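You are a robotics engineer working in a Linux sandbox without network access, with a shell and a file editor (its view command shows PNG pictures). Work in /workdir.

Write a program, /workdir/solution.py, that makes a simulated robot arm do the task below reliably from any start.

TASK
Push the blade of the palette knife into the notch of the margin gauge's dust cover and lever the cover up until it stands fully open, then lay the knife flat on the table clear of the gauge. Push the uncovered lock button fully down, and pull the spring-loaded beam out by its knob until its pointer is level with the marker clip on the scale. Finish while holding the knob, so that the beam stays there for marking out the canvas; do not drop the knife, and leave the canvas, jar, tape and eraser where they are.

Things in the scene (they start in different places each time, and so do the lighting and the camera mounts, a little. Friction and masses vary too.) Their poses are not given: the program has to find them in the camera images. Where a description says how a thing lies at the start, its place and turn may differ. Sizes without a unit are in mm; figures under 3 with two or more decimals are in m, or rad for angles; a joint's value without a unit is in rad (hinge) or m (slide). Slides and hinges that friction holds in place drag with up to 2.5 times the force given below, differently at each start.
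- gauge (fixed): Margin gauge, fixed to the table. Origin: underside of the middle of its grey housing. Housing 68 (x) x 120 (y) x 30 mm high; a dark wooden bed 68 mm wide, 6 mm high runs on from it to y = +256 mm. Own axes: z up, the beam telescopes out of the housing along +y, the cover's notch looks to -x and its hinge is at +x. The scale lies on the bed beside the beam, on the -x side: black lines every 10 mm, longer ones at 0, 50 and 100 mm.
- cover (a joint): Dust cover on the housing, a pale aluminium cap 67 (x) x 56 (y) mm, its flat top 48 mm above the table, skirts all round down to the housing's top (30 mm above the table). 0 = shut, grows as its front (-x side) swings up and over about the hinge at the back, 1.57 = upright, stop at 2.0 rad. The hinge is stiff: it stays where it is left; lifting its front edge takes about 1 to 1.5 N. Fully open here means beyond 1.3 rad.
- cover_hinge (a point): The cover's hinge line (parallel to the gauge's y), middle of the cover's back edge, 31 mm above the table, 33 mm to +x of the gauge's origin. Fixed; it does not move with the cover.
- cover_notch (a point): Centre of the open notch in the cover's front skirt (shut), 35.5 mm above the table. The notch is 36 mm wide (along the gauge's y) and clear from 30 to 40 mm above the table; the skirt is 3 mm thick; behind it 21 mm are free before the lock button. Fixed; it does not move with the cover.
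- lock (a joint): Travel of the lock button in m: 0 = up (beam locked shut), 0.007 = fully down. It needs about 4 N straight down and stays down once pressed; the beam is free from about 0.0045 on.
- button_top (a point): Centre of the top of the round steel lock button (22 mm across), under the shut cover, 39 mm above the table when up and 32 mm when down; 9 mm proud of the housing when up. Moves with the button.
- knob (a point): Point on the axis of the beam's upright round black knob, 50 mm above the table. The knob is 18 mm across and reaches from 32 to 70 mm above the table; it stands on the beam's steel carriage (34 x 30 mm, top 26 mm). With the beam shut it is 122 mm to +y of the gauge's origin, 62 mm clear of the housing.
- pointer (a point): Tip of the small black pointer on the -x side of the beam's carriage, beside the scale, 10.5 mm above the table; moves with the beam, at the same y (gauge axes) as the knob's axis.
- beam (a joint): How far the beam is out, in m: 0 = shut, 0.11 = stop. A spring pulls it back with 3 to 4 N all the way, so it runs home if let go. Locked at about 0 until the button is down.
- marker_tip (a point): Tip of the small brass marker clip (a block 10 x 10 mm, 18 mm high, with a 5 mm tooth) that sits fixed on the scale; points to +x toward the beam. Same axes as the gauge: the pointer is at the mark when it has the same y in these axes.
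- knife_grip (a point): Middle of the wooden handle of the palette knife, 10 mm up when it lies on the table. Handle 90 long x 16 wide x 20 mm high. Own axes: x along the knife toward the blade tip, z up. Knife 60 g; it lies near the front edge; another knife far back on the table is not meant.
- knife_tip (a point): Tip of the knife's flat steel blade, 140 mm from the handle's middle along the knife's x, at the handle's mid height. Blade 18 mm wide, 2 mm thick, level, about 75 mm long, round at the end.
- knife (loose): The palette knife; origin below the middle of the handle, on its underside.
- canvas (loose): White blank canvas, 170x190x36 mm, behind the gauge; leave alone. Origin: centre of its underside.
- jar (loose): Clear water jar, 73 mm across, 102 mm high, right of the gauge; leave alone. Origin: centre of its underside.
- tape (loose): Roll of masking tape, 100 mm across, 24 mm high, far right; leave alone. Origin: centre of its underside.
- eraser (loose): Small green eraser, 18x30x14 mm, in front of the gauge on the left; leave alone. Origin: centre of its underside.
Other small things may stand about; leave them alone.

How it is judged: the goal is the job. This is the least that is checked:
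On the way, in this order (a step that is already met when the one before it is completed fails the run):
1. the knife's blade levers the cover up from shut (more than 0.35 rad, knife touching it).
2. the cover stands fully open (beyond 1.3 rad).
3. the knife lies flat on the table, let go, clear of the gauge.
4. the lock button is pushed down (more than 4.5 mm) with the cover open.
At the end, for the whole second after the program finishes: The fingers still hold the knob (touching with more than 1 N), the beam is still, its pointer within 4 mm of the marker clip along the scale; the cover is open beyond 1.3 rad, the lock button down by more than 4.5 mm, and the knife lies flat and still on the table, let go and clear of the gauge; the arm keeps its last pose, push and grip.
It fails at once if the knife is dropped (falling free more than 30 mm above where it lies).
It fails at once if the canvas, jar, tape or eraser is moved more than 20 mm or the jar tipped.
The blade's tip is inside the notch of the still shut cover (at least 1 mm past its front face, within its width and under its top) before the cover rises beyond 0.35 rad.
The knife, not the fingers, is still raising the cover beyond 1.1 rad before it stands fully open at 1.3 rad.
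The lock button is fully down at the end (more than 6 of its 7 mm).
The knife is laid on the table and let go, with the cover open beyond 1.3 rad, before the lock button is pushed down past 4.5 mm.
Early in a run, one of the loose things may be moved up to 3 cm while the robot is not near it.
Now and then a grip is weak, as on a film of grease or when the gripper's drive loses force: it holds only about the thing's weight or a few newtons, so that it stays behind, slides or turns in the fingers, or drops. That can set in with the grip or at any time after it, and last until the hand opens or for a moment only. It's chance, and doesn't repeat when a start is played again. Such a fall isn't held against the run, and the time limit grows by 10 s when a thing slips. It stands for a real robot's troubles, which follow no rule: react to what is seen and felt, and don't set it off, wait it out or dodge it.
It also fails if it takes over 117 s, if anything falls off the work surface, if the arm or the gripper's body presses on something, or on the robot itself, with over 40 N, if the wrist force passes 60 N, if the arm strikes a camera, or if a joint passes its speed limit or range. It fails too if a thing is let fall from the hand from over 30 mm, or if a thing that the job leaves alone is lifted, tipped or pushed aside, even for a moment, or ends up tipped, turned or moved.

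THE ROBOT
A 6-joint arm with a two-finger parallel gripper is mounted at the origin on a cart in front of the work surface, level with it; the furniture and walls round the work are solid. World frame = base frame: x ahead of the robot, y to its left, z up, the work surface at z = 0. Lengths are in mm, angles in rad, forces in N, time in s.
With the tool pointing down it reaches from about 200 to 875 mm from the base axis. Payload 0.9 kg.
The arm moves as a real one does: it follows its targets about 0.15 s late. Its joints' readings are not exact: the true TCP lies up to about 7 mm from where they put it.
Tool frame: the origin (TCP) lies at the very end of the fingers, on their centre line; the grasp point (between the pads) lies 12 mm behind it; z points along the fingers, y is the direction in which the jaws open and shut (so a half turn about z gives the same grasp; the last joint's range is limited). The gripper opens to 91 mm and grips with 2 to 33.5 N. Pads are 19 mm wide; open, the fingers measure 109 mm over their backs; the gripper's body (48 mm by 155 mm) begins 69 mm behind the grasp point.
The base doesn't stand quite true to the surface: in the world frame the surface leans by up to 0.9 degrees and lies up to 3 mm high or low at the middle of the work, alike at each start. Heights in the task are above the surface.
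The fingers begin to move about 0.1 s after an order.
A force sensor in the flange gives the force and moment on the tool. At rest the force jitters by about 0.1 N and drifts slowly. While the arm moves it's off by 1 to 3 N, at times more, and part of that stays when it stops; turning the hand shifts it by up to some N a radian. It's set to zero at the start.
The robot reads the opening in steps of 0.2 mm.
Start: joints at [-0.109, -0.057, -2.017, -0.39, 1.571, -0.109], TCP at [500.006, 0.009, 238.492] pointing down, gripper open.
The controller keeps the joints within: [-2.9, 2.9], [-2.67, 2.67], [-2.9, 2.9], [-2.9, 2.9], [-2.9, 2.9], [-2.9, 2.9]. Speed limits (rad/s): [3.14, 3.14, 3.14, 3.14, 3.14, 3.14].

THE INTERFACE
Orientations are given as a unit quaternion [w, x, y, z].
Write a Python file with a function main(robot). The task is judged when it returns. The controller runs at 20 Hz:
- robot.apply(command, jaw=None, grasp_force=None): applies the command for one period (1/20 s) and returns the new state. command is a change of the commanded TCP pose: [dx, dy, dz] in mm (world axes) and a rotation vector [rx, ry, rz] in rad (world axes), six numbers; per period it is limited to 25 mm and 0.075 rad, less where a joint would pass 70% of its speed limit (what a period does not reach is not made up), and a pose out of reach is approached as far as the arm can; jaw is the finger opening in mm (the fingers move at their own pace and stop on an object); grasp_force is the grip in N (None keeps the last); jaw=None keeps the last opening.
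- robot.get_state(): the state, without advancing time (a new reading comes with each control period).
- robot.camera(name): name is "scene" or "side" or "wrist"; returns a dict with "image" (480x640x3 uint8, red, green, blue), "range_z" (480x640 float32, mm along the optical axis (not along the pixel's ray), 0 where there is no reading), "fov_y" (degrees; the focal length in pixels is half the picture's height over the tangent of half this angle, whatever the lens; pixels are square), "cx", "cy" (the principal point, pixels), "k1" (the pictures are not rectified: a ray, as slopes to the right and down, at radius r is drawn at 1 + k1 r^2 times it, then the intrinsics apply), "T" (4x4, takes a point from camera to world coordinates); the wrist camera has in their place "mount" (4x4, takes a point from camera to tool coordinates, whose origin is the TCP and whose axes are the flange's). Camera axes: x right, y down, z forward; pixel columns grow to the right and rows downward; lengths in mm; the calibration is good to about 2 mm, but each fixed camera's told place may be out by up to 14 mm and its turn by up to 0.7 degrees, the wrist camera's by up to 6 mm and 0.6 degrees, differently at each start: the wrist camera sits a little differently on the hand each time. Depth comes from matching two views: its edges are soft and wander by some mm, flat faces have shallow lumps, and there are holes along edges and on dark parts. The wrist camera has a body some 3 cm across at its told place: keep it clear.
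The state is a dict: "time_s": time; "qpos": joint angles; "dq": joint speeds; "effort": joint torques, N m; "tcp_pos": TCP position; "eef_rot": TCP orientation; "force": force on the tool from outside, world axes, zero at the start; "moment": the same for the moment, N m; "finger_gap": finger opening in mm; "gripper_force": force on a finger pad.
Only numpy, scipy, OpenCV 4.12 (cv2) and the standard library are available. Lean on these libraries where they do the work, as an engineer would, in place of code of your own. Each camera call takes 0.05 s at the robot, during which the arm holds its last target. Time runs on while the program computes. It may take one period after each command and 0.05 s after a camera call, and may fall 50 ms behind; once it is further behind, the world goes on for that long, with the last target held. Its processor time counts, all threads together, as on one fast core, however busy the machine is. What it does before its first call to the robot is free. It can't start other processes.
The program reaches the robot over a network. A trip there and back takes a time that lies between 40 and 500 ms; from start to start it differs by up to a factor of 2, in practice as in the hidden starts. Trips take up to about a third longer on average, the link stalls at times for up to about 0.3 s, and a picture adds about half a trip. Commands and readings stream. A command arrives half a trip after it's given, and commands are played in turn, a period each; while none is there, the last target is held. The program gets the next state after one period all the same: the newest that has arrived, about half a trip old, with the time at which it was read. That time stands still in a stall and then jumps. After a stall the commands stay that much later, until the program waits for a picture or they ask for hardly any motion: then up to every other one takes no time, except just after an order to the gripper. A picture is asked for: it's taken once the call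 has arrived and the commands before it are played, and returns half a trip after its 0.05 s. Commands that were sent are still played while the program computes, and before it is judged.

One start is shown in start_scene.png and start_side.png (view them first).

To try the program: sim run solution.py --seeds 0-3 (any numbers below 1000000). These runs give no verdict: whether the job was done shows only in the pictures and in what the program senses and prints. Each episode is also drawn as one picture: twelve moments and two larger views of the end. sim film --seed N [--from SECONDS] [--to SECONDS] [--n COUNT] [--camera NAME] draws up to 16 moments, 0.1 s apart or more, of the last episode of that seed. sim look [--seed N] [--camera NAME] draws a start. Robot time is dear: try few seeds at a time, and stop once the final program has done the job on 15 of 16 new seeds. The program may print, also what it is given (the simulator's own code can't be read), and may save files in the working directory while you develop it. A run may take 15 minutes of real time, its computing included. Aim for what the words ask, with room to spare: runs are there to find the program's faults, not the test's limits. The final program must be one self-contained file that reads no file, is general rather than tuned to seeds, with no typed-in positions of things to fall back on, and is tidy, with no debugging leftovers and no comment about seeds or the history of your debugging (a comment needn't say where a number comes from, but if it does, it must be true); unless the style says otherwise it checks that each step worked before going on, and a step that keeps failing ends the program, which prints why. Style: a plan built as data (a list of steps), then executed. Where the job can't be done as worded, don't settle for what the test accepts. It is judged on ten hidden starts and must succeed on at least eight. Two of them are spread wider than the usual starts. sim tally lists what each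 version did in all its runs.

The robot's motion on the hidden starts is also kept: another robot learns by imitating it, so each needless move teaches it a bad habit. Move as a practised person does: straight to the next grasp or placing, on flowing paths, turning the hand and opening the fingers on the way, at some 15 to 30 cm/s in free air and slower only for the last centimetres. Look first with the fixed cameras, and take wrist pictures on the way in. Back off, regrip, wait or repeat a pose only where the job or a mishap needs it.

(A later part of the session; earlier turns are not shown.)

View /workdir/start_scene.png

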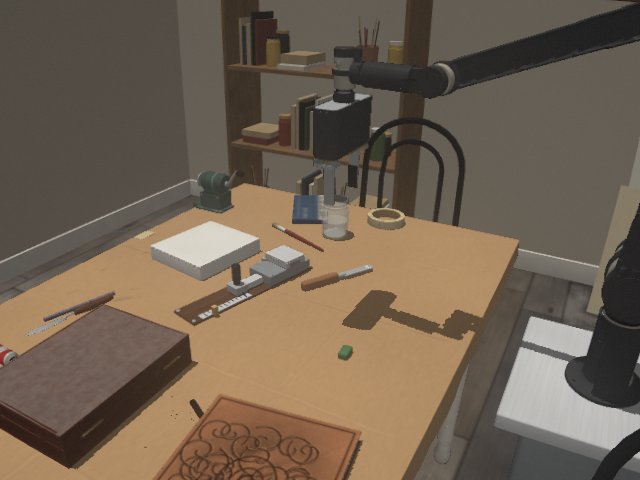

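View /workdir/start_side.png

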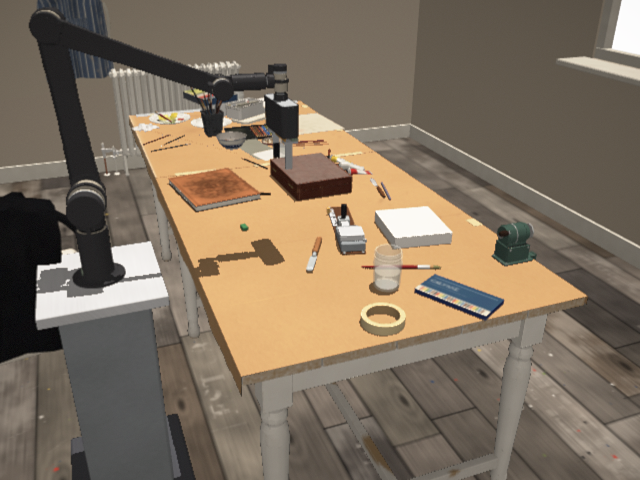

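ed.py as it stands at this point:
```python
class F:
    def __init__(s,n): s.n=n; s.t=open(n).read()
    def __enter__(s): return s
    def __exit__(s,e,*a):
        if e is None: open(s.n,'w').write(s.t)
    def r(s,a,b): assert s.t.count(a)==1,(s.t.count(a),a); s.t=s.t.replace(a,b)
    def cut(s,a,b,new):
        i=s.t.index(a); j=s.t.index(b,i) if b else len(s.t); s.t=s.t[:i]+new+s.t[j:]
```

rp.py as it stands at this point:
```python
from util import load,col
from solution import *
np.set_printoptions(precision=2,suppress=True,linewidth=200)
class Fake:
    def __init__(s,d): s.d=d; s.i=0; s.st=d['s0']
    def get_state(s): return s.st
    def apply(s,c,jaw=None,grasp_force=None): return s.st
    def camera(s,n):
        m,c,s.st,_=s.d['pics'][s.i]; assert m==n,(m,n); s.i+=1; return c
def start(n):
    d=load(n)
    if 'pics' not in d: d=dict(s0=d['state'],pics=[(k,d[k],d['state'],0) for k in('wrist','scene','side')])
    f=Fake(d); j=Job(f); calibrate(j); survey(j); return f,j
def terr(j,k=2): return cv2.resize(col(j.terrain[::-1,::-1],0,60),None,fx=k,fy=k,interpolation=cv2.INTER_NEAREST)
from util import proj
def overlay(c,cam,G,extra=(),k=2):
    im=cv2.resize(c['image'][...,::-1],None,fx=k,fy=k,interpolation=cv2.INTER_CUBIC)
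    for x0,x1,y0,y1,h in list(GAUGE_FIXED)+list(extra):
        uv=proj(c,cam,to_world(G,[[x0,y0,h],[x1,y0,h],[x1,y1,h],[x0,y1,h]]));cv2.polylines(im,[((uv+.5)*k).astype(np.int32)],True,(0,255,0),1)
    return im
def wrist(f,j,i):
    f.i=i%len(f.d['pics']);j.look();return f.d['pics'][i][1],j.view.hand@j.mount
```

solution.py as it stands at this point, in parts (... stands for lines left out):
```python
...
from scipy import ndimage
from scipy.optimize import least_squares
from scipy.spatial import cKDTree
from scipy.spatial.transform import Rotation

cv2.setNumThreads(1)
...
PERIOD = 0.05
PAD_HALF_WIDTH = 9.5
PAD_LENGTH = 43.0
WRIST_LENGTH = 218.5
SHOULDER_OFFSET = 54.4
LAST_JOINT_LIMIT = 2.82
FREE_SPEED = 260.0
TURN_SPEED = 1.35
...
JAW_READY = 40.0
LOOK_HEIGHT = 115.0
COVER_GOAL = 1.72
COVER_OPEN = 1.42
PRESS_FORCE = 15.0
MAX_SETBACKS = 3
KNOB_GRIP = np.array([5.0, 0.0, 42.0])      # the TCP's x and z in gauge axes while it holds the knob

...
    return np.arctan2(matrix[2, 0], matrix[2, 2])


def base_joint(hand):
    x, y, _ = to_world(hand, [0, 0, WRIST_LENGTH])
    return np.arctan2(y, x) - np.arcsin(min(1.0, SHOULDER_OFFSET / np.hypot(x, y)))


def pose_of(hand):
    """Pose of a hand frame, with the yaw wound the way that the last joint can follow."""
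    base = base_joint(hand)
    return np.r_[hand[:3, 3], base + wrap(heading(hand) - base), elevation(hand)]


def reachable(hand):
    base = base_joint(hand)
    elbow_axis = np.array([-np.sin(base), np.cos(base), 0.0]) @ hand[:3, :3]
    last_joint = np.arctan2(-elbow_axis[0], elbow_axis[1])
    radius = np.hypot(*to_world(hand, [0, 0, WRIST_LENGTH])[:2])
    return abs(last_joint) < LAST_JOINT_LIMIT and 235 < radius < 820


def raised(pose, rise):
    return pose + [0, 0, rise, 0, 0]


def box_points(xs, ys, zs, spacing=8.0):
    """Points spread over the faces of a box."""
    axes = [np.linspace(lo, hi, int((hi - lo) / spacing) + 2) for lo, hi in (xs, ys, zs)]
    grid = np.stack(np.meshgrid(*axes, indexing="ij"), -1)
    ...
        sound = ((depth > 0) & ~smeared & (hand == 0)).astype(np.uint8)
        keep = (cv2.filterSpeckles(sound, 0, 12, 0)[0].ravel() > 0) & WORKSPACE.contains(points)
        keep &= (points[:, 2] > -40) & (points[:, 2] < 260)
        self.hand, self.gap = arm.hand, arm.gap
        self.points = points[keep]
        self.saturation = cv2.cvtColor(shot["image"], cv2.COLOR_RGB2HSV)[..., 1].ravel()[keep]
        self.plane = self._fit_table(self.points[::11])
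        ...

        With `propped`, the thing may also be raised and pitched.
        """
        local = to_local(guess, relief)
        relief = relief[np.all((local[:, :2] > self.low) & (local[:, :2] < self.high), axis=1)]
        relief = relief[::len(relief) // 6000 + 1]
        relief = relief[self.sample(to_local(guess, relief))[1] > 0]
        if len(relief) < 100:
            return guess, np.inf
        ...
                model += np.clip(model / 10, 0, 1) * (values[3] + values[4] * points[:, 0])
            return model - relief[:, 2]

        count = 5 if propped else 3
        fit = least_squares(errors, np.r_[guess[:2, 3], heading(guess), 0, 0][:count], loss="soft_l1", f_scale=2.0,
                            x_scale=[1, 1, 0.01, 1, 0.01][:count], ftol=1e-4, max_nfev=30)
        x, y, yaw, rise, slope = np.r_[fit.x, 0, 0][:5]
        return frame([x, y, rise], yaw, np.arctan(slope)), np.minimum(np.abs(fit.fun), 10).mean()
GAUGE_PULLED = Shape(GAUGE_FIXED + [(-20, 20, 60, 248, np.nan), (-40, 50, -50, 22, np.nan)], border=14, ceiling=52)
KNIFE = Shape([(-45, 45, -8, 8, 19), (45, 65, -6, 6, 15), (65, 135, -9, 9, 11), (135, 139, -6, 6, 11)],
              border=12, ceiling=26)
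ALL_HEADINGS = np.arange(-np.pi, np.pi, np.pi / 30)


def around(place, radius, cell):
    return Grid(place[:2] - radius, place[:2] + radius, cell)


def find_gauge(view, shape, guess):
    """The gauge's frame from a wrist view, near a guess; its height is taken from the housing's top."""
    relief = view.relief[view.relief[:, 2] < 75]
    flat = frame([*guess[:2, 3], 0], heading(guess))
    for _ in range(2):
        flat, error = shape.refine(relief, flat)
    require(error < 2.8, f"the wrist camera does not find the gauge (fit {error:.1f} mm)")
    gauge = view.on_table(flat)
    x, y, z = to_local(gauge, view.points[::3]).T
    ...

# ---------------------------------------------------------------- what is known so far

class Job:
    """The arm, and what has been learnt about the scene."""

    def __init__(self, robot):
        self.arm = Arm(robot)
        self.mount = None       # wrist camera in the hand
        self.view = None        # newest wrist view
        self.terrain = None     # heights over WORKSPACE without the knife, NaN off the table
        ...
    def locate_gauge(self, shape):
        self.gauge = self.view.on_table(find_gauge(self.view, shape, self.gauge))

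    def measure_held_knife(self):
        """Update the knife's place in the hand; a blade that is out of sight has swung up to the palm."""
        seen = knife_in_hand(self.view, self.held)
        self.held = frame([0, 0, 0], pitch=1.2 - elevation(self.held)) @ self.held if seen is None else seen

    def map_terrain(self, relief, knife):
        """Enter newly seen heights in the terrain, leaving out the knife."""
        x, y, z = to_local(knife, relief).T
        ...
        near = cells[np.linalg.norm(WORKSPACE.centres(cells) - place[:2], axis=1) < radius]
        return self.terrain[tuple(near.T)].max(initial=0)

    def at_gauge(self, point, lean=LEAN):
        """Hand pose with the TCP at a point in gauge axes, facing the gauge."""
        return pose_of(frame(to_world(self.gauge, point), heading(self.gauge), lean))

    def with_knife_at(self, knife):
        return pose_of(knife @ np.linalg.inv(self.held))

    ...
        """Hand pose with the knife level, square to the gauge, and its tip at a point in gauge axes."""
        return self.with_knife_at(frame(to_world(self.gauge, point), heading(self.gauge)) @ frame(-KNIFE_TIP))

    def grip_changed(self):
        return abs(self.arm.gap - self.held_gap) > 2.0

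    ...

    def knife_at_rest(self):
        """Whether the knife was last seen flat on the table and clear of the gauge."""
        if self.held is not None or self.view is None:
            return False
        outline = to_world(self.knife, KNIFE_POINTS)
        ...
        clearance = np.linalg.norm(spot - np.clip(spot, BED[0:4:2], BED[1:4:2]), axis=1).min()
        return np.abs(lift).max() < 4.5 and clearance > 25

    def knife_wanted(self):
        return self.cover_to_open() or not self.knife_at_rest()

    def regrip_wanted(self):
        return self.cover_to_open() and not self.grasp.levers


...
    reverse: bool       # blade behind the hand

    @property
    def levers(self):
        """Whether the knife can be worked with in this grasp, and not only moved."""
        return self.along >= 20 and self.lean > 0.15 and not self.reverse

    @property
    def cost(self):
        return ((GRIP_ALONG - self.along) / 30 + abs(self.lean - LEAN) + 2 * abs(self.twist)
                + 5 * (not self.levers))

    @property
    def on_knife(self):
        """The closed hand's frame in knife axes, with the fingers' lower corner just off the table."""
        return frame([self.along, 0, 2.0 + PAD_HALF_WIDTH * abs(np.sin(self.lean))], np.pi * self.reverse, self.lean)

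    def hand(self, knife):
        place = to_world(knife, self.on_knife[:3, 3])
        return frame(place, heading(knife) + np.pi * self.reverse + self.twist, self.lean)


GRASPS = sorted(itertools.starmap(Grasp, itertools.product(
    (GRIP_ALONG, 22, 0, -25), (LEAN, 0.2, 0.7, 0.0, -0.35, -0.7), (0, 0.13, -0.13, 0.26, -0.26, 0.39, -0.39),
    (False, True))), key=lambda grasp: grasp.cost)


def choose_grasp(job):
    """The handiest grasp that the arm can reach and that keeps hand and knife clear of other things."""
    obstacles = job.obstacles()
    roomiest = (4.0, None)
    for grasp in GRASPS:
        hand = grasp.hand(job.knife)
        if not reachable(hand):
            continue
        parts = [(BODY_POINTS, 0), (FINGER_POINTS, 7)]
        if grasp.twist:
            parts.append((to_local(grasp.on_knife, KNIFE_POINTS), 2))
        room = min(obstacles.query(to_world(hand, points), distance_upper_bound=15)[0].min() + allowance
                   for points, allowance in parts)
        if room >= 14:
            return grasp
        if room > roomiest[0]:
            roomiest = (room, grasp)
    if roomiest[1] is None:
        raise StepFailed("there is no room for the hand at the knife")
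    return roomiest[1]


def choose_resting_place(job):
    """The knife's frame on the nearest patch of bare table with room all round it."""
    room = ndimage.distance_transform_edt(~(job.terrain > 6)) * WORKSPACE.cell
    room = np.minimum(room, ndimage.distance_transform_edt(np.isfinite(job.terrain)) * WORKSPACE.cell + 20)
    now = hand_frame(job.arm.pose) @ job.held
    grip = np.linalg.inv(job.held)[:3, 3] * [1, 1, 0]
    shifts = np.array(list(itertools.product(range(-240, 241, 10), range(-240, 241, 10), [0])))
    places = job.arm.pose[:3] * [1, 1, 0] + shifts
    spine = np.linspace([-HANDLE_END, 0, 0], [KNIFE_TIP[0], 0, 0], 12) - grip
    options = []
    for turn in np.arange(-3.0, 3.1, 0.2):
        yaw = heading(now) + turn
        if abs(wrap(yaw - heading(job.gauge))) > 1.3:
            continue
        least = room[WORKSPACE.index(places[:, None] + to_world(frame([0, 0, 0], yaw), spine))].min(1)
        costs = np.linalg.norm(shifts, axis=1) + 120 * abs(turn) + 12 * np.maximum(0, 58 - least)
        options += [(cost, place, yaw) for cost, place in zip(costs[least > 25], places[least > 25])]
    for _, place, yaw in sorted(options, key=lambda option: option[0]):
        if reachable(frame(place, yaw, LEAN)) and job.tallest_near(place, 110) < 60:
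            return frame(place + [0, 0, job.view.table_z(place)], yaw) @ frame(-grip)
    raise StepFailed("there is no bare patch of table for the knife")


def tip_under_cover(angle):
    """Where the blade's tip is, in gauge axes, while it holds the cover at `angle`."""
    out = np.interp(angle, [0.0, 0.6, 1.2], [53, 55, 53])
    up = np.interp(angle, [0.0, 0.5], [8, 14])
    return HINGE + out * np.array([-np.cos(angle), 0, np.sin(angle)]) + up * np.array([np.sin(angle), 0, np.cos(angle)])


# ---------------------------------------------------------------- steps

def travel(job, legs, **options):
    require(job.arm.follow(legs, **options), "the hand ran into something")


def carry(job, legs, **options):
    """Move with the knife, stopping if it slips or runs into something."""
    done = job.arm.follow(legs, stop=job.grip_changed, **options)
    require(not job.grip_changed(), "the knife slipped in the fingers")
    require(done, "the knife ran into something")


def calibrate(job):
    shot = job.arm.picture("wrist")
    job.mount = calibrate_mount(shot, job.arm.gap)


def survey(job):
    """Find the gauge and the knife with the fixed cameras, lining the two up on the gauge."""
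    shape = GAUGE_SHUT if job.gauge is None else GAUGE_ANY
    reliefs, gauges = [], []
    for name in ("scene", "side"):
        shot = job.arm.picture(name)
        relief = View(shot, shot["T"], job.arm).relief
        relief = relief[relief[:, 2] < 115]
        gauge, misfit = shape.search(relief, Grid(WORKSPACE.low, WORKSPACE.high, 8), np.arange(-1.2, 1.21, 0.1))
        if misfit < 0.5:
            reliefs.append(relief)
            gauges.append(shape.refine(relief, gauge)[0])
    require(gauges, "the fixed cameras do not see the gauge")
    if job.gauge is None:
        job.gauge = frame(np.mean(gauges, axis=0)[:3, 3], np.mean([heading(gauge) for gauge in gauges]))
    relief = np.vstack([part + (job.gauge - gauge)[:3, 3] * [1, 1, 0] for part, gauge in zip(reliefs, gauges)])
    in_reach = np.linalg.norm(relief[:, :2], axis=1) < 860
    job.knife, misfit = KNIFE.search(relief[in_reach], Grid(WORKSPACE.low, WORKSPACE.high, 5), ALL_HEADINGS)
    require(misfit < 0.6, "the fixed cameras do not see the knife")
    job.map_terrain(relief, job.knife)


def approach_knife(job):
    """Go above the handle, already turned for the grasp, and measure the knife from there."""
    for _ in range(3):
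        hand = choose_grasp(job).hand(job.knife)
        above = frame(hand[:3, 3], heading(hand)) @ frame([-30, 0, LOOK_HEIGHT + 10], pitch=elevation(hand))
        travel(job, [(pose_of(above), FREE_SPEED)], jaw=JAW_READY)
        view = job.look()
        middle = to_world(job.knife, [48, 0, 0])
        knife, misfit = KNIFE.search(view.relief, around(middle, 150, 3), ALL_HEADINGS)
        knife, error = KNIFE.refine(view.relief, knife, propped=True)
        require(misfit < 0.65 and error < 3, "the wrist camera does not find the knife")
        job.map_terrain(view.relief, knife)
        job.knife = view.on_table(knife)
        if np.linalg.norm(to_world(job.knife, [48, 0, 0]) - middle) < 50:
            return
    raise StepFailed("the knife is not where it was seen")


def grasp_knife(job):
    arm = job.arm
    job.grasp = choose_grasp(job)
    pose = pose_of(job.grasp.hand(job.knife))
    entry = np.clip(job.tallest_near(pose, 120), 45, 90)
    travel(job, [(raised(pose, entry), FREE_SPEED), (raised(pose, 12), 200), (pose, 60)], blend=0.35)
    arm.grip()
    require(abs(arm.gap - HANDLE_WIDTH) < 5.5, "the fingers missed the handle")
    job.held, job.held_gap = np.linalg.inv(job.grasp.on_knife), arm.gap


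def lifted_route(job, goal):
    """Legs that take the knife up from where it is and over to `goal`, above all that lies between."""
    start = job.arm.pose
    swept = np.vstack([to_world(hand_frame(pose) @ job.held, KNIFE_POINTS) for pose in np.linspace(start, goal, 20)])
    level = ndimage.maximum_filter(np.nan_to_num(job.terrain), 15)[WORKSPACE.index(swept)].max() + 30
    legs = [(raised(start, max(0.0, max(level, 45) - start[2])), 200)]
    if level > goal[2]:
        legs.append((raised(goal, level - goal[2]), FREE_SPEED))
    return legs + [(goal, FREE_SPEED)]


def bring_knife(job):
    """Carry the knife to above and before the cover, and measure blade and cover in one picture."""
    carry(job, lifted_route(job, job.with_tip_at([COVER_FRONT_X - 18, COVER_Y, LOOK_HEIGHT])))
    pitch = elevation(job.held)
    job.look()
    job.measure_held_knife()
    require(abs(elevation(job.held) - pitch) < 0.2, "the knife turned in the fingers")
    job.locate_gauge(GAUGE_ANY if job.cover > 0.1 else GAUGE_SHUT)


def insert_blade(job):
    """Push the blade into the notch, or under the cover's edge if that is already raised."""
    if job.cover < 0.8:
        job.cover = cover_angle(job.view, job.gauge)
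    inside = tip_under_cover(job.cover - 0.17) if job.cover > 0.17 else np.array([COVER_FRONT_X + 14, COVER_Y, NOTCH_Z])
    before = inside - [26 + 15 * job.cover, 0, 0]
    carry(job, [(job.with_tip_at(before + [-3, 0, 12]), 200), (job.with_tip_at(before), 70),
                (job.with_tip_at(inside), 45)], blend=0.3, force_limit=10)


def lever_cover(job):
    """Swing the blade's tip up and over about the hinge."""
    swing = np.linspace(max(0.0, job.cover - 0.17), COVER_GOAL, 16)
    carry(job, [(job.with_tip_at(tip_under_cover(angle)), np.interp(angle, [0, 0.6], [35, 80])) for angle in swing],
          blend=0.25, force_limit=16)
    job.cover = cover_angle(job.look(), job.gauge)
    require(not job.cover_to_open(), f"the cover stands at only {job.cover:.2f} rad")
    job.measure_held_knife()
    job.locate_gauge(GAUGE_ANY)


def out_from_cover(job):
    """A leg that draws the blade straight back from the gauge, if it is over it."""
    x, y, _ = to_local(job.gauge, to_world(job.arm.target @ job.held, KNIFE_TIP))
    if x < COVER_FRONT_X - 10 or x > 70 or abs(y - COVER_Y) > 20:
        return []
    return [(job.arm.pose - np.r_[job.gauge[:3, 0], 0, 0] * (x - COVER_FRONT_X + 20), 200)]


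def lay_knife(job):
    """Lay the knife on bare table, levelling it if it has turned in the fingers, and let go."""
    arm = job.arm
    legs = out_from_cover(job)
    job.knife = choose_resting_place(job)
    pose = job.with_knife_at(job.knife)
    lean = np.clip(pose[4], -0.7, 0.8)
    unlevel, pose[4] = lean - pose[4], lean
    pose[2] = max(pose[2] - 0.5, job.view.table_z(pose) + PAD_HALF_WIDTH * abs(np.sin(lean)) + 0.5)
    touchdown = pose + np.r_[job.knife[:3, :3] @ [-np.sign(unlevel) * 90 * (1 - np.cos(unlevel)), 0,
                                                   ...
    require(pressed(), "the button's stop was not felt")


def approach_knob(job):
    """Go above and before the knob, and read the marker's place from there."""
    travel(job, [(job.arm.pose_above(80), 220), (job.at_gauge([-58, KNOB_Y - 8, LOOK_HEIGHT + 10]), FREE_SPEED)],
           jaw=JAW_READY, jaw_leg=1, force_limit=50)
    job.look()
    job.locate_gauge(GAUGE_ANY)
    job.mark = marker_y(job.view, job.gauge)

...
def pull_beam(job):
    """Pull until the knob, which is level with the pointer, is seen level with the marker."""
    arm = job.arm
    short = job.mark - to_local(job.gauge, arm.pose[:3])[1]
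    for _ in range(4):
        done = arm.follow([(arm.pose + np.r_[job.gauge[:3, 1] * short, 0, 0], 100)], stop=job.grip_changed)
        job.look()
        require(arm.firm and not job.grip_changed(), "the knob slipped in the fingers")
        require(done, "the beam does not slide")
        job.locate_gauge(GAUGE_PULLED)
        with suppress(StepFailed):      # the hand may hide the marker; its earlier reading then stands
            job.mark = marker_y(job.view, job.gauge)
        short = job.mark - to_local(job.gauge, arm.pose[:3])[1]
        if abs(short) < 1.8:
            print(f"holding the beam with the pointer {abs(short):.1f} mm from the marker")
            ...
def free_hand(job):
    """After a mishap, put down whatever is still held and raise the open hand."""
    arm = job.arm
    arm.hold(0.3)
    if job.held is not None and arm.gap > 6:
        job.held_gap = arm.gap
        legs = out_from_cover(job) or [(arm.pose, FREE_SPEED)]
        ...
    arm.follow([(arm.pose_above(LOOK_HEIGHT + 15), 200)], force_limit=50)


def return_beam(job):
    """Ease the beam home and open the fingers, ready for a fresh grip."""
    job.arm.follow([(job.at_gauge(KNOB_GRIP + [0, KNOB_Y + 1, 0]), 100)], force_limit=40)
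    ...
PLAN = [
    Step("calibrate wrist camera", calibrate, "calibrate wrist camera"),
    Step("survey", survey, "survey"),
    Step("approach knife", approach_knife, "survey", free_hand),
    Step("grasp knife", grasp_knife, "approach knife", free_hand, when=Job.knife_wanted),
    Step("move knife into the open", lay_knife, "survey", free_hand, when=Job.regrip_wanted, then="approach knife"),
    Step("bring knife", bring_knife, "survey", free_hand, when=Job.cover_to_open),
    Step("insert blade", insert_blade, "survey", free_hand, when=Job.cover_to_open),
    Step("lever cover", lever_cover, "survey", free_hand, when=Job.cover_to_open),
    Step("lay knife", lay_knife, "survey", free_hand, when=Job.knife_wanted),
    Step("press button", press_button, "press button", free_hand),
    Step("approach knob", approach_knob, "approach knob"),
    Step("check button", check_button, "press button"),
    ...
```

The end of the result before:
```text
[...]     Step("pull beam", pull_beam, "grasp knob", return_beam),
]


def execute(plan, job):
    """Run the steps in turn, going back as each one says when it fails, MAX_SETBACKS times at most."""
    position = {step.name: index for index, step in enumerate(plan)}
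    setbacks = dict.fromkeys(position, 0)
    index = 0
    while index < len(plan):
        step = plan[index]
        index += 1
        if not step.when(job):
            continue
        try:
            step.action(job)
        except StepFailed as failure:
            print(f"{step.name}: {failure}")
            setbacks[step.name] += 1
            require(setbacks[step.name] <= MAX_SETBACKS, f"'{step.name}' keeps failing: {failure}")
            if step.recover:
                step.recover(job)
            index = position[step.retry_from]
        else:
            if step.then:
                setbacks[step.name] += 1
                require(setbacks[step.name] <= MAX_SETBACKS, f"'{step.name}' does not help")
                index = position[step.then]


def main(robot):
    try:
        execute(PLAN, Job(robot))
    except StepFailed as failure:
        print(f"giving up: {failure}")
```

```bash
cd /workdir; python3 - <<'E'
from ed import F
with F('p1.py') as f:
    f.r('''WRIST_LENGTH = 218.5
SHOULDER_OFFSET = 54.4
''','''SHOULDER = np.array([0.0, 0.0, 207.0])
ARM_LINK = 398.0        # upper arm and forearm, near enough alike
WRIST_OFFSET = 54.5     # sideways, from the forearm to the wrist link
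WRIST_LINK = 154.0
HAND_LENGTH = 218.8     # from the wrist link to the TCP
''')
    f.cut('def base_joint','def pose_of','''def base_joint(hand):
    x, y, _ = to_world(hand, [0, 0, HAND_LENGTH])
    return np.arctan2(y, x) - np.arcsin(min(1.0, WRIST_OFFSET / np.hypot(x, y)))


def elbow_axis(hand):
    base = base_joint(hand)
    return np.array([-np.sin(base), np.cos(base), 0.0])


def wrist_link(hand):
    """Points along the link that runs from the end of the forearm to the top of the hand."""
    top = to_world(hand, [0, 0, HAND_LENGTH])
    along = np.cross(elbow_axis(hand), hand[:3, 2])
    corner = top - WRIST_LINK * along / np.linalg.norm(along)
    return np.vstack([np.linspace(corner - WRIST_OFFSET * elbow_axis(hand), corner, 4), np.linspace(corner, top, 8)])


''')
    f.cut('def reachable','def raised','''def reachable(hand):
    """Whether the arm can take a hand frame without meeting a joint limit or itself."""
    axis = elbow_axis(hand)
    wrist = wrist_link(hand)[0]
    span = np.linalg.norm(wrist - SHOULDER)
    last_joint = np.arctan2(-axis @ hand[:3, 0], axis @ hand[:3, 1])
    if abs(last_joint) > LAST_JOINT_LIMIT or np.cross(wrist, axis)[2] < 112 or span > 2 * ARM_LINK - 25:
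        return False
    bend = np.sqrt(ARM_LINK ** 2 - span ** 2 / 4)
    elbow = (SHOULDER + wrist) / 2 + bend * np.cross(wrist - SHOULDER, axis) / span
    return cdist(np.linspace(wrist, elbow, 20), to_world(hand, BODY_POINTS[::5])).min() > 50


''')
    f.r("from scipy.spatial.transform","from scipy.spatial.distance import cdist\nfrom scipy.spatial.transform")
    f.r("        self.hand, self.gap = arm.hand, arm.gap\n","        self.hand = arm.hand\n")
    f.r("np.r_[guess[:2, 3], heading(guess), 0, 0][:count], loss=\"soft_l1\", f_scale=2.0,\n                            ","start[:count], loss=\"soft_l1\", f_scale=2.0,\n                            ")
    f.r("        count = 5 if propped else 3\n","        count = 5 if propped else 3\n        start = np.r_[guess[:2, 3], heading(guess), HANDLE_END * np.sin(elevation(guess)), np.tan(elevation(guess))]\n".replace("HANDLE_END * np.sin(elevation(guess))","guess[2, 3]"))
    f.r("        local = to_local(guess, relief)\n","        flat = frame([*guess[:2, 3], 0], heading(guess))\n        local = to_local(flat, relief)\n")
    f.r("self.sample(to_local(guess, relief))[1]","self.sample(to_local(flat, relief))[1]")
    f.cut("ALL_HEADINGS =","def around",'''PROPPED_HANDLES = {slope: Shape([(x, x + 10, -8, 8, 19 + slope * (x + 50)) for x in range(-45, 45, 10)]
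                                + [(45, 60, -10, 10, np.nan)], border=12, ceiling=55) for slope in (0.12, 0.26)}
ALL_HEADINGS = np.arange(-np.pi, np.pi, np.pi / 30)


''')
    f.r("def find_gauge(",'''def search_knife(relief, grid, fallen):
    """The knife's frame in a relief and its misfit; a `fallen` knife may lie propped up on something."""
    matches = [KNIFE.search(relief, grid, ALL_HEADINGS)]
    if fallen and matches[0][1] > 0.3:
        for slope, shape in PROPPED_HANDLES.items():
            flat, misfit = shape.search(relief, grid, ALL_HEADINGS)
            matches.append((flat @ frame([0, 0, HANDLE_END * slope], pitch=np.arctan(slope)), misfit + 0.1))
    return min(matches, key=lambda match: match[1])


def find_gauge(''')
    f.r("def around(",'''def gauge_clearance(gauge, points):
    """How far each point lies from the gauge's outline, seen from above."""
    spots = to_local(gauge, points)[:, :2]
    return np.linalg.norm(spots - np.clip(spots, BED[0:4:2], BED[1:4:2]), axis=1)


def around(''')
    f.r("PRESS_FORCE = 15.0\n","PRESS_FORCE = 13.0\nPULL_GIVE = 2.5         # how far the arm yields to the beam's spring\n")
    f.r('''    flat = frame([*guess[:2, 3], 0], heading(guess))
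    for _ in range(2):
        flat, error = shape.refine(relief, flat)
''','''    flat, error = shape.refine(relief, shape.refine(relief, guess)[0])
''')
with F('p2.py') as f:
    f.cut("        self.mount = None","    def measure_held_knife",'''        self.mount = None           # the wrist camera's frame in the hand
        self.shifts = {}            # corrections to the fixed cameras' places, by camera name
        self.view = None            # newest wrist view
        self.terrain = None
        self.gauge = None           # frame in the world
        self.gauge_shape = GAUGE_SHUT
        self.cover = 0.0
        self.knife = None           # frame in the world; None while it is held or lost
        self.knife_handled = False
        self.grasp = None
        self.held = None            # the knife's frame in the hand
        self.held_gap = None        # finger opening on the thing in the hand
        self.press_force = PRESS_FORCE
        self.mark = None            # the marker's y in gauge axes

    def look(self):
        self.arm.hold(0.1)
        shot = self.arm.picture("wrist")
        self.view = View(shot, self.arm.hand @ self.mount, self.arm)
        return self.view

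    def fixed_relief(self, name):
        shot = self.arm.picture(name)
        relief = View(shot, shot["T"], self.arm).relief
        return relief[relief[:, 2] < 115]

    def locate_gauge(self):
        self.gauge = find_gauge(self.view, self.gauge_shape, self.gauge)

''')
    f.cut("    def map_terrain","    def at_gauge","")
    f.r("class Job:",'''class Terrain:
    """Heights of whatever stands on the table, the knife excepted; NaN beyond the table's edge."""

    LEAST = 6.0     # lowest height that the fixed cameras can tell from bare table

    def __init__(self, relief, knife):
        seen = np.isfinite(WORKSPACE.top_heights(relief))
        self.heights = np.where(ndimage.binary_fill_holes(ndimage.binary_closing(seen, iterations=3)), 0.0, np.nan)
        self.seen_close = np.zeros(WORKSPACE.shape, bool)
        self.update(relief, knife, close=False)

    def update(self, relief, knife, close=True):
        """Enter a relief; one seen from `close` by also shows things lower than LEAST."""
        x, y, z = to_local(knife, relief).T
        own = (x > -HANDLE_END - 20) & (x < KNIFE_TIP[0] + 20) & (np.abs(y) < 24) & (z > -15) & (z < 28)
        relief = np.vstack([relief[~own], relief[own & (relief[:, 2] < 28)] * [1, 1, 0]])
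        top, mean = WORKSPACE.top_heights(relief), WORKSPACE.mean_heights(relief)
        tall = ndimage.rank_filter(np.nan_to_num(top), -3, size=3)
        heights = np.where(tall > 20, tall, ndimage.median_filter(np.nan_to_num(mean), 3))
        if close:
            heights = np.where(heights > 2, np.maximum(heights, self.LEAST + 1), 0)
            self.seen_close |= np.isfinite(top)
        self.heights = np.where(np.isfinite(top) | (tall > 20), heights, self.heights)

    def obstacles(self):
        """Search tree of points that fill the things on the table."""
        levels = np.arange(self.LEAST, 130, 5)
        i, j, k = np.nonzero(self.heights[..., None] > levels)
        return cKDTree(np.c_[WORKSPACE.centres(np.c_[i, j]), levels[k]])

    def room(self):
        """Distance from each cell to the nearest thing."""
        return ndimage.distance_transform_edt(~(self.heights > self.LEAST)) * WORKSPACE.cell

    def tallest(self, margin):
        """For each cell, the greatest height within `margin` along both axes."""
        return ndimage.maximum_filter(np.nan_to_num(self.heights), 2 * int(margin / WORKSPACE.cell) + 1)


class Job:''')
    f.cut("    def with_knife_at","    def grip_changed",'''    def knife_with_tip_at(self, point):
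        """Frame of the knife when level, square to the gauge, with its tip at a point in gauge axes."""
        return frame(to_world(self.gauge, point), heading(self.gauge)) @ frame(-KNIFE_TIP)

    def with_tip_at(self, point):
        """The hand pose for that."""
        return pose_of(self.knife_with_tip_at(point) @ np.linalg.inv(self.held))

''')
    f.cut("        if self.held is not None or self.view is None:","    def knife_wanted",'''        if self.knife is None:
            return False
        outline = to_world(self.knife, KNIFE_POINTS)
        lift = outline[:, 2] - self.view.table_z(outline) - KNIFE_POINTS[:, 2]
        return np.abs(lift).max() < 4.5 and gauge_clearance(self.gauge, outline).min() > 30

''')
    f.r("not self.grasp.levers","not self.grasp.can_lever(self)")
    f.cut("    @property\n    def levers","    @property\n    def on_knife",'''    @property
    def cost(self):
        return (GRIP_ALONG - self.along) / 40 + abs(self.lean - LEAN) + 2 * abs(self.twist) + 1.5 * self.reverse

''')
    f.cut("    def hand(self, knife)","def tip_under_cover",'''    def hand(self, knife):
        """The open hand's frame in the world, about to close on the knife."""
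        closed = knife @ self.on_knife
        return frame(closed[:3, 3], heading(closed) + self.twist, elevation(closed))

    def lookout(self, knife):
        """The hand's frame on the way in, from where the wrist camera sees the whole knife."""
        hand = self.hand(knife)
        return frame([*hand[:2, 3], 0], heading(hand)) @ frame([-30, 0, LOOK_HEIGHT + 15], pitch=elevation(hand))

    def can_reach(self, knife):
        return reachable(self.hand(knife)) and reachable(self.lookout(knife))

    def can_lever(self, job):
        """Whether the knife can be worked with in this grasp, and not only moved."""
        return (self.along >= 20 and self.lean > 0.15 and not self.reverse
                and reachable(job.knife_with_tip_at([COVER_FRONT_X - 20, COVER_Y, NOTCH_Z]) @ self.on_knife))


GRASPS = sorted(itertools.starmap(Grasp, itertools.product(
    (GRIP_ALONG, 22, 0, -25), (LEAN, 0.2, 0.62, 0.0, -0.35, -0.7), (0, 0.13, -0.13, 0.26, -0.26, 0.39, -0.39),
    (False, True))), key=lambda grasp: grasp.cost)


def choose_grasp(job):
    """The handiest grasp that the arm can reach and that keeps arm and knife clear of other things."""
    obstacles = job.terrain.obstacles()
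    roomiest = (4.0, None)
    working = (grasp for grasp in GRASPS if grasp.can_lever(job))
    for grasp in itertools.chain(working, GRASPS):
        if not grasp.can_reach(job.knife):
            continue
        hand = grasp.hand(job.knife)
        parts = [(to_world(hand, BODY_POINTS), 0), (to_world(hand, FINGER_POINTS), 7), (wrist_link(hand), -38)]
        if grasp.twist:
            parts.append((to_world(hand, to_local(grasp.on_knife, KNIFE_POINTS)), 2))
        room = min(obstacles.query(points, distance_upper_bound=15 - allowance)[0].min() + allowance
                   for points, allowance in parts)
        if room >= 14:
            return grasp
        if room > roomiest[0]:
            roomiest = (room, grasp)
    require(roomiest[1], "there is no room for the hand at the knife")
    return roomiest[1]


def choose_resting_place(job, lean):
    """The knife's frame on the nearest patch of bare table with room all round it."""
    terrain, pose = job.terrain, job.arm.pose
    inland = ndimage.distance_transform_edt(np.isfinite(terrain.heights)) * WORKSPACE.cell
    room = np.minimum(terrain.room(), inland + 10)
    unseen = ~ndimage.binary_closing(terrain.seen_close, iterations=3)
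    shifts = np.array(list(itertools.product(range(-260, 261, 10), range(-260, 261, 10), [0])))
    places = pose[:3] * [1, 1, 0] + shifts
    places = places[(to_local(job.gauge, places)[:, 0] < -80) & (terrain.tallest(100)[WORKSPACE.index(places)] < 60)]
    to_knife = frame(-np.linalg.inv(job.held)[:3, 3] * [1, 0, 0], 0)
    spine = to_world(to_knife, np.linspace([-HANDLE_END, 0, 0], [KNIFE_TIP[0], 0, 0], 12))
    yaws = heading(job.gauge) + np.arange(-1.6, 1.7, 0.2)
    costs = []
    for yaw in yaws:
        cells = WORKSPACE.index(places[:, None] + to_world(frame([0, 0, 0], yaw), spine))
        least = room[cells].min(1)
        turn = wrap(yaw - heading(job.held) - pose[3])
        cost = np.linalg.norm(places[:, :2] - pose[:2], axis=1) + 100 * abs(turn) + 150 * unseen[cells].mean(1)
        costs.append(np.where(least > 42, cost + 10 * np.maximum(0, 66 - least), np.inf))
    costs = np.array(costs)
    for index in np.argsort(costs, axis=None)[:np.isfinite(costs).sum()]:
        yaw, place = yaws[index // len(places)], places[index % len(places)]
        knife = frame(place + [0, 0, job.view.table_z(place)], yaw) @ to_knife
        if reachable(frame(place, yaw - heading(job.held), lean)):
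            if not job.cover_to_open() or GRASPS[0].can_reach(knife):
                return knife
    raise StepFailed("there is no bare patch of table for the knife")


def carrying_route(job, goal):
    """Legs to `goal` that draw the blade out of the cover and take hand and knife over all that is in the way."""
    start = job.arm.pose
    x, y, _ = to_local(job.gauge, to_world(job.arm.target @ job.held, KNIFE_TIP))
    legs = []
    if COVER_FRONT_X - 10 < x < 70 and abs(y - COVER_Y) < 25:
        start = start - np.r_[job.gauge[:3, 0], 0, 0] * (x - COVER_FRONT_X + 20)
        legs.append((raised(start, max(0.0, 20 - start[2])), 200))
    if goal is None:
        goal = raised(start, max(0.0, LOOK_HEIGHT - start[2]))
    poses = np.linspace(start, goal, 16)
    tallest = job.terrain.tallest(24)
    outline = np.vstack([to_world(job.held, KNIFE_POINTS), BODY_POINTS[::3]])
    for pose in poses:
        hand = hand_frame(pose)
        points = np.vstack([to_world(hand, outline), wrist_link(hand) - [0, 0, 45]])
        pose[2] += max(0.0, np.max(tallest[WORKSPACE.index(points)] + 36 - points[:, 2]))
    for _ in range(200):    # pull the heights taut, like a string over the obstacles
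        poses[1:-1, 2] = np.maximum(poses[1:-1, 2], (poses[:-2, 2] + poses[2:, 2]) / 2)
    return legs + [(poses[0], 160)] + [(pose, FREE_SPEED) for pose in poses[1:]] + [(goal, FREE_SPEED)]


''')
    f.r('''def carrying_route(job, goal):
    """Legs to `goal` that draw the blade out of the cover and take hand and knife over all that is in the way."""''','''def carrying_route(job, goal=None):
    """Legs that draw the blade out of the cover, then pass over all that is in the way.

    They end at `goal`, or without one just high enough for a look at the knife.
    """''')
    f.cut("def calibrate(job)","def lever_cover",'''def calibrate(job):
    shot = job.arm.picture("wrist")
    job.mount = calibrate_mount(shot, job.arm.gap)


def spot_knife(job, relief):
    relief = relief[np.linalg.norm(relief[:, :2], axis=1) < 860]
    knife, misfit = search_knife(relief, Grid(WORKSPACE.low, WORKSPACE.high, 5), job.knife_handled)
    require(misfit < 0.7, "the fixed cameras do not see the knife")
    job.knife = knife


def survey(job):
    """Find the gauge and the knife with the fixed cameras, lining the two up on the gauge."""
    sightings = []
    for name in ("scene", "side"):
        relief = job.fixed_relief(name)
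        gauge, misfit = GAUGE_SHUT.search(relief, Grid(WORKSPACE.low, WORKSPACE.high, 8), np.arange(-1.2, 1.21, 0.1))
        sightings.append((misfit, name, relief, GAUGE_SHUT.refine(relief, gauge)[0]))
    misfit, _, _, best = min(sightings)
    require(misfit < 0.5, "the fixed cameras do not see the gauge")
    _, names, reliefs, gauges = zip(*(s for s in sightings if np.linalg.norm((s[3] - best)[:3, 3]) < 70))
    job.gauge = frame(np.mean(gauges, axis=0)[:3, 3], np.mean([heading(gauge) for gauge in gauges]))
    job.shifts = {name: (job.gauge - gauge)[:3, 3] for name, gauge in zip(names, gauges)}
    relief = np.vstack([part + job.shifts[name] for name, part in zip(names, reliefs)])
    spot_knife(job, relief[gauge_clearance(job.gauge, relief) > 6])
    job.terrain = Terrain(relief, job.knife)


def find_lost_knife(job):
    """Search the fixed cameras' pictures for the knife, wherever the table was bare before."""
    job.arm.hold(0.1)
    relief = np.vstack([job.fixed_relief(name) + shift for name, shift in job.shifts.items()])
    bare = (job.terrain.room()[WORKSPACE.index(relief)] > 8) & (gauge_clearance(job.gauge, relief) > 8)
    spot_knife(job, relief[bare & (relief[:, 2] < 65)])


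def approach_knife(job):
    """Go above the handle, already turned for the grasp, and measure the knife from there."""
    for _ in range(3):
        travel(job, [(pose_of(choose_grasp(job).lookout(job.knife)), FREE_SPEED)], jaw=JAW_READY)
        view = job.look()
        relief = view.relief[gauge_clearance(job.gauge, view.relief) > 5]
        middle = to_world(job.knife, KNIFE_POINTS.mean(0))
        knife, misfit = search_knife(relief, around(middle, 150, 3), job.knife_handled)
        knife, error = KNIFE.refine(relief, knife, propped=True)
        require(misfit < 0.65 and error < 3, "the wrist camera does not find the knife")
        job.terrain.update(view.relief, knife)
        job.knife = view.on_table(knife)
        if np.linalg.norm(to_world(job.knife, KNIFE_POINTS.mean(0)) - middle) < 60:
            return
    raise StepFailed("the knife is not where it was seen")


def grasp_knife(job):
    arm = job.arm
    job.grasp = choose_grasp(job)
    pose = pose_of(job.grasp.hand(job.knife))
    entry = np.clip(job.terrain.tallest(100)[WORKSPACE.index(pose)], 45, 90)
    travel(job, [(raised(pose, entry), FREE_SPEED), (raised(pose, 12), 200), (pose, 60)], blend=0.35)
    arm.grip()
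    job.knife, job.knife_handled = None, True
    require(abs(arm.gap - HANDLE_WIDTH) < 5.5, "the fingers missed the handle")
    job.held, job.held_gap = np.linalg.inv(job.grasp.on_knife), arm.gap


def check_held_knife(job, tolerance):
    """Take a wrist picture and make sure that the knife still sits in the fingers as it did."""
    pitch = elevation(job.held)
    job.look()
    require(not job.grip_changed(), "the knife slipped in the fingers")
    job.measure_held_knife()
    require(abs(elevation(job.held) - pitch) < tolerance, "the knife turned in the fingers")


def bring_knife(job):
    """Carry the knife to above and before the cover, and measure blade and cover in one picture."""
    ahead = 130 * max(0.0, LEAN - job.grasp.lean)      # a more upright camera must come closer to see the cover
    carry(job, carrying_route(job, job.with_tip_at([COVER_FRONT_X - 20 + ahead, COVER_Y, LOOK_HEIGHT])))
    check_held_knife(job, 0.15)
    job.locate_gauge()
    job.terrain.update(job.view.relief, job.view.hand @ job.held)
    if job.gauge_shape is not GAUGE_SHUT:
        try:
            job.cover = min(cover_angle(job.view, job.gauge), 1.1)
        except StepFailed:      # a cover that is out of the picture is already raised this far
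            job.cover = 0.9


def blade_entry(job):
    """Where the tip takes hold, in gauge axes: in the notch, or under the cover's edge if that is raised."""
    if job.cover > COVER_SLACK:
        return tip_under_cover(job.cover - COVER_SLACK)
    return np.array([COVER_FRONT_X + 14, COVER_Y, NOTCH_Z])


def aim_blade(job):
    """Lower the tip to just before the notch and take its height afresh, since the joints have play."""
    before = blade_entry(job) - [25 + 15 * job.cover, 0, 0]
    table_z = job.view.table_z(job.gauge[:3, 3])
    carry(job, [(job.with_tip_at(before + [-9, 0, 6]), 200), (job.with_tip_at(before), 50)], blend=0.3)
    check_held_knife(job, 0.05)
    job.gauge[2, 3] += job.view.table_z(job.gauge[:3, 3]) - table_z


def insert_blade(job):
    job.gauge_shape = GAUGE_OPENED
    inside = job.with_tip_at(blade_entry(job))
    level = 0.85 * job.arm.pose + 0.15 * inside
    level[2] = inside[2]
    carry(job, [(level, 30), (inside, 45)], blend=0.2, force_limit=10)


''')
    f.r("job.cover - 0.17), COVER_GOAL","job.cover - COVER_SLACK), COVER_GOAL")
    f.cut("    job.measure_held_knife()\n    job.locate_gauge(GAUGE_ANY)","def approach_knob",'''    require(not job.grip_changed(), "the knife slipped in the fingers")
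    job.measure_held_knife()
    job.locate_gauge()
    job.terrain.update(job.view.relief, job.view.hand @ job.held)


def lay_knife(job):
    """Lay the knife on bare table and let go. What the hand cannot level of it, the table does."""
    arm = job.arm
    level = elevation(np.linalg.inv(job.held))
    lean = np.clip(level, -0.7, 0.7)
    knife = choose_resting_place(job, lean)
    place = (knife @ np.linalg.inv(job.held))[:3, 3]
    place[2] = max(place[2] - 1.5, job.view.table_z(place) + PAD_HALF_WIDTH * abs(np.sin(lean)))
    pose = pose_of(frame(place, heading(knife) - heading(job.held), lean))
    slant = (lean - level) * np.cos(heading(job.held))
    first_touch = knife[:3, :3] @ [-np.sign(slant) * 90 * (1 - np.cos(slant)), 0, 90 * abs(np.sin(slant)) + 10]
    touchdown = pose + np.r_[first_touch, 0, 0]
    carry(job, carrying_route(job, raised(touchdown, 25)) + [(touchdown, 180), (pose, 45)], blend=0.35)
    arm.hold(0.1)
    arm.release()
    job.held = None
    view = job.look()
    knife, error = KNIFE.refine(view.relief, knife, propped=True)
    require(error < 3, "the knife is not seen where it was laid")
    job.knife = view.on_table(knife)
    require(job.knife_at_rest(), "the knife does not lie flat and clear of the gauge")


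def press_button(job):
    """Push straight down with the shut fingertips until the button's stop is felt."""
    arm = job.arm
    down = job.at_gauge(BUTTON_DOWN, lean=0.0)
    travel(job, [(arm.pose_above(70), 220), (job.at_gauge(BUTTON_DOWN + [-12, 0, 38], lean=0.0), FREE_SPEED),
                 (raised(down, BUTTON_TRAVEL + 5), 140)], jaw=0.0, jaw_leg=1, blend=0.4)
    rest = arm.force[2]

    def pressed():
        return arm.force[2] - rest > job.press_force

    # Under load the wrist yields outward, so the target leans toward the base to keep the push upright.
    push = np.r_[-0.5 * down[:2] / np.linalg.norm(down[:2]), -1, 0, 0]
    if arm.follow([(down + 3.5 * push, 32), (down + 14 * push, 4.5)], blend=0.15, force_limit=32, stop=pressed):
        arm.hold(0.5, until=pressed)
    require(pressed(), "the button's stop was not felt")
    job.press_force += 4        # should it take another push


''')
    f.r("    job.locate_gauge(GAUGE_ANY)\n    job.mark","    job.locate_gauge()\n    job.mark")
    f.r("        job.locate_gauge(GAUGE_PULLED)\n","        job.gauge = find_gauge(job.view, GAUGE_PULLED, job.gauge)\n")
    f.r("    short = job.mark - to_local(job.gauge, arm.pose[:3])[1]\n    for","    short = job.mark - KNOB_Y + PULL_GIVE\n    for")
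    f.cut("    arm.hold(0.3)\n    if job.held","def return_beam",'''    job.knife = None
    arm.hold(0.3)
    for _ in range(MAX_SETBACKS):
        if job.held is None or arm.gap < 6:
            break
        job.held_gap = arm.gap
        try:
            carry(job, carrying_route(job), force_limit=45)
            job.look()
            if not job.grasp.reverse:
                job.measure_held_knife()
            lay_knife(job)
        except StepFailed as failure:
            print(f"putting the knife down: {failure}")
            arm.hold(0.3)
    require(job.held is None or arm.gap < 6, "the knife cannot be put down")
    job.held = None
    if 6 < arm.gap < JAW_READY - 10:
        arm.release()
    arm.follow([(arm.pose_above(LOOK_HEIGHT + 15), 220)], force_limit=50)


''')
    f.cut('    Step("approach knife"','    Step("press button"','''    Step("find knife", find_lost_knife, "find knife", when=lambda job: job.knife is None),
    Step("approach knife", approach_knife, "find knife", free_hand),
    Step("grasp knife", grasp_knife, "find knife", free_hand, when=Job.knife_wanted),
    Step("move knife into the open", lay_knife, "find knife", free_hand, when=Job.regrip_wanted, then="approach knife"),
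    Step("bring knife", bring_knife, "find knife", free_hand, when=Job.cover_to_open),
    Step("aim blade", aim_blade, "find knife", free_hand, when=Job.cover_to_open),
    Step("insert blade", insert_blade, "find knife", free_hand, when=Job.cover_to_open),
    Step("lever cover", lever_cover, "find knife", free_hand, when=Job.cover_to_open),
    Step("lay knife", lay_knife, "find knife", free_hand, when=Job.knife_wanted),
''')
    f.r("        travel(job, [(pose_of(choose_grasp(job).lookout(job.knife)), FREE_SPEED)], jaw=JAW_READY)\n","        lookout = pose_of(choose_grasp(job).lookout(job.knife))\n        travel(job, [(job.arm.pose_above(70), 220), (lookout, FREE_SPEED)], jaw=JAW_READY)\n")
with F('p1.py') as f:
    f.r("GAUGE_ANY","GAUGE_OPENED")
    f.r("COVER_OPEN = 1.42\n","COVER_OPEN = 1.42\nCOVER_SLACK = 0.17      # the tip goes under a raised cover this far short of touching it\n")
E
cat > h_insert.py <<'E'
def _chk(job):
    _ins(job); v=job.look(); k=knife_in_hand(v,job.held); tip=to_world(v.hand@k,KNIFE_TIP)
    try: g=find_gauge(v,GAUGE_SHUT,job.gauge); print('TIP',to_local(g,tip).round(1),end=' ')
    except StepFailed: pass
    print('TIPZ %.1f'%(tip[2]-v.table_z(tip)+1.2),end=' ')
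_i=[s.name for s in PLAN].index('insert blade'); _s=PLAN[_i]; _ins=_s.action
PLAN[_i]=Step(_s.name,_chk,_s.retry_from,_s.recover,_s.when,_s.then)
E
cat p1.py p2.py > solution.py; OMP_NUM_THREADS=1 python3 - <<'E'
from rp import *
import time
for s in range(16):
    f,j=start(f's{s}');t=time.process_time();g=choose_grasp(j);t1=time.process_time();j.held=np.linalg.inv(g.on_knife);wrist(f,j,0);j.cover=1.7
    j.arm.pose=j.with_tip_at(tip_under_cover(1.72));k=choose_resting_place(j,g.lean)
    print(s,j.knife[:2,3],round(np.degrees(heading(j.knife))),g,g.can_lever(j),to_local(j.gauge,to_world(k,KNIFE_TIP)),round(heading(k)-heading(j.gauge),2),round(t1-t,2),round(time.process_time()-t1,2))
E
```

```text
0 [ 453.2 -229. ] -150 Grasp(along=32.0, lean=0.44, twist=0, reverse=False) True [  18.91 -139.37    7.6 ] -0.0 0.03 0.09
1 [ 546.  -101.8] -120 Grasp(along=32.0, lean=0.44, twist=0, reverse=False) True [-110.09   -7.81    8.6 ] -0.0 0.03 0.08
2 [ 504.  -173.2] 60 Grasp(along=32.0, lean=0.44, twist=0, reverse=False) True [-110.18  -11.17    8.53] -0.0 0.03 0.1
3 [ 590.52 -285.13] 144 Grasp(along=32.0, lean=0.44, twist=-0.39, reverse=False) True [  27.58 -142.7     8.38] -0.0 0.04 0.09
4 [ 495.13 -184.48] -126 Grasp(along=32.0, lean=0.44, twist=0, reverse=False) True [  23.39 -144.45    7.84] -0.0 0.03 0.08
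5 [ 466.8 -231. ] 30 Grasp(along=32.0, lean=0.44, twist=0, reverse=False) True [   9.18 -140.2     8.53] -0.0 0.03 0.09
6 [ 489.56 -191.62] 24 Grasp(along=32.0, lean=0.44, twist=0, reverse=False) True [  24.44 -146.6     7.48] -0.0 0.03 0.09
7 [ 362.41 -185.76] -96 Grasp(along=32.0, lean=0.44, twist=0, reverse=False) True [  25.68 -140.71    8.02] -0.0 0.03 0.09
8 [ 556.  -306.8] -120 Grasp(along=32.0, lean=-0.35, twist=0, reverse=False) False [  25.65 -141.1     8.18] -0.0 0.17 0.1
9 [ 468.38 -179.56] -66 Grasp(along=32.0, lean=0.44, twist=0, reverse=False) True [  20.17 -139.72    9.7 ] -0.0 0.03 0.1
10 [ 481.05 -132.43] 48 Grasp(along=32.0, lean=0.44, twist=0, reverse=False) True [-107.97  -19.43    7.36] -0.0 0.03 0.09
11 [ 527.73 -241.53] -78 Grasp(along=22, lean=0.62, twist=0, reverse=False) True [  36.4  -142.7     9.32] -0.0 0.04 0.09
12 [ 412.8  -252.02] 18 Grasp(along=32.0, lean=0.44, twist=0, reverse=False) True [  26.9  -140.99    8.21] -0.0 0.03 0.09
13 [ 437.73 -146.53] -78 Grasp(along=32.0, lean=0.44, twist=0, reverse=False) True [ -40.15 -137.29    9.3 ] -0.0 0.03 0.1
14 [577.02 -62.8 ] -108 Grasp(along=32.0, lean=0.44, twist=0, reverse=False) True [-107.98   -8.66    7.7 ] -0.0 0.03 0.09
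15 [ 373.38 -200.44] 66 Grasp(along=32.0, lean=0.44, twist=0, reverse=False) True [  16.72 -138.72    8.6 ] -0.0 0.03 0.09
```

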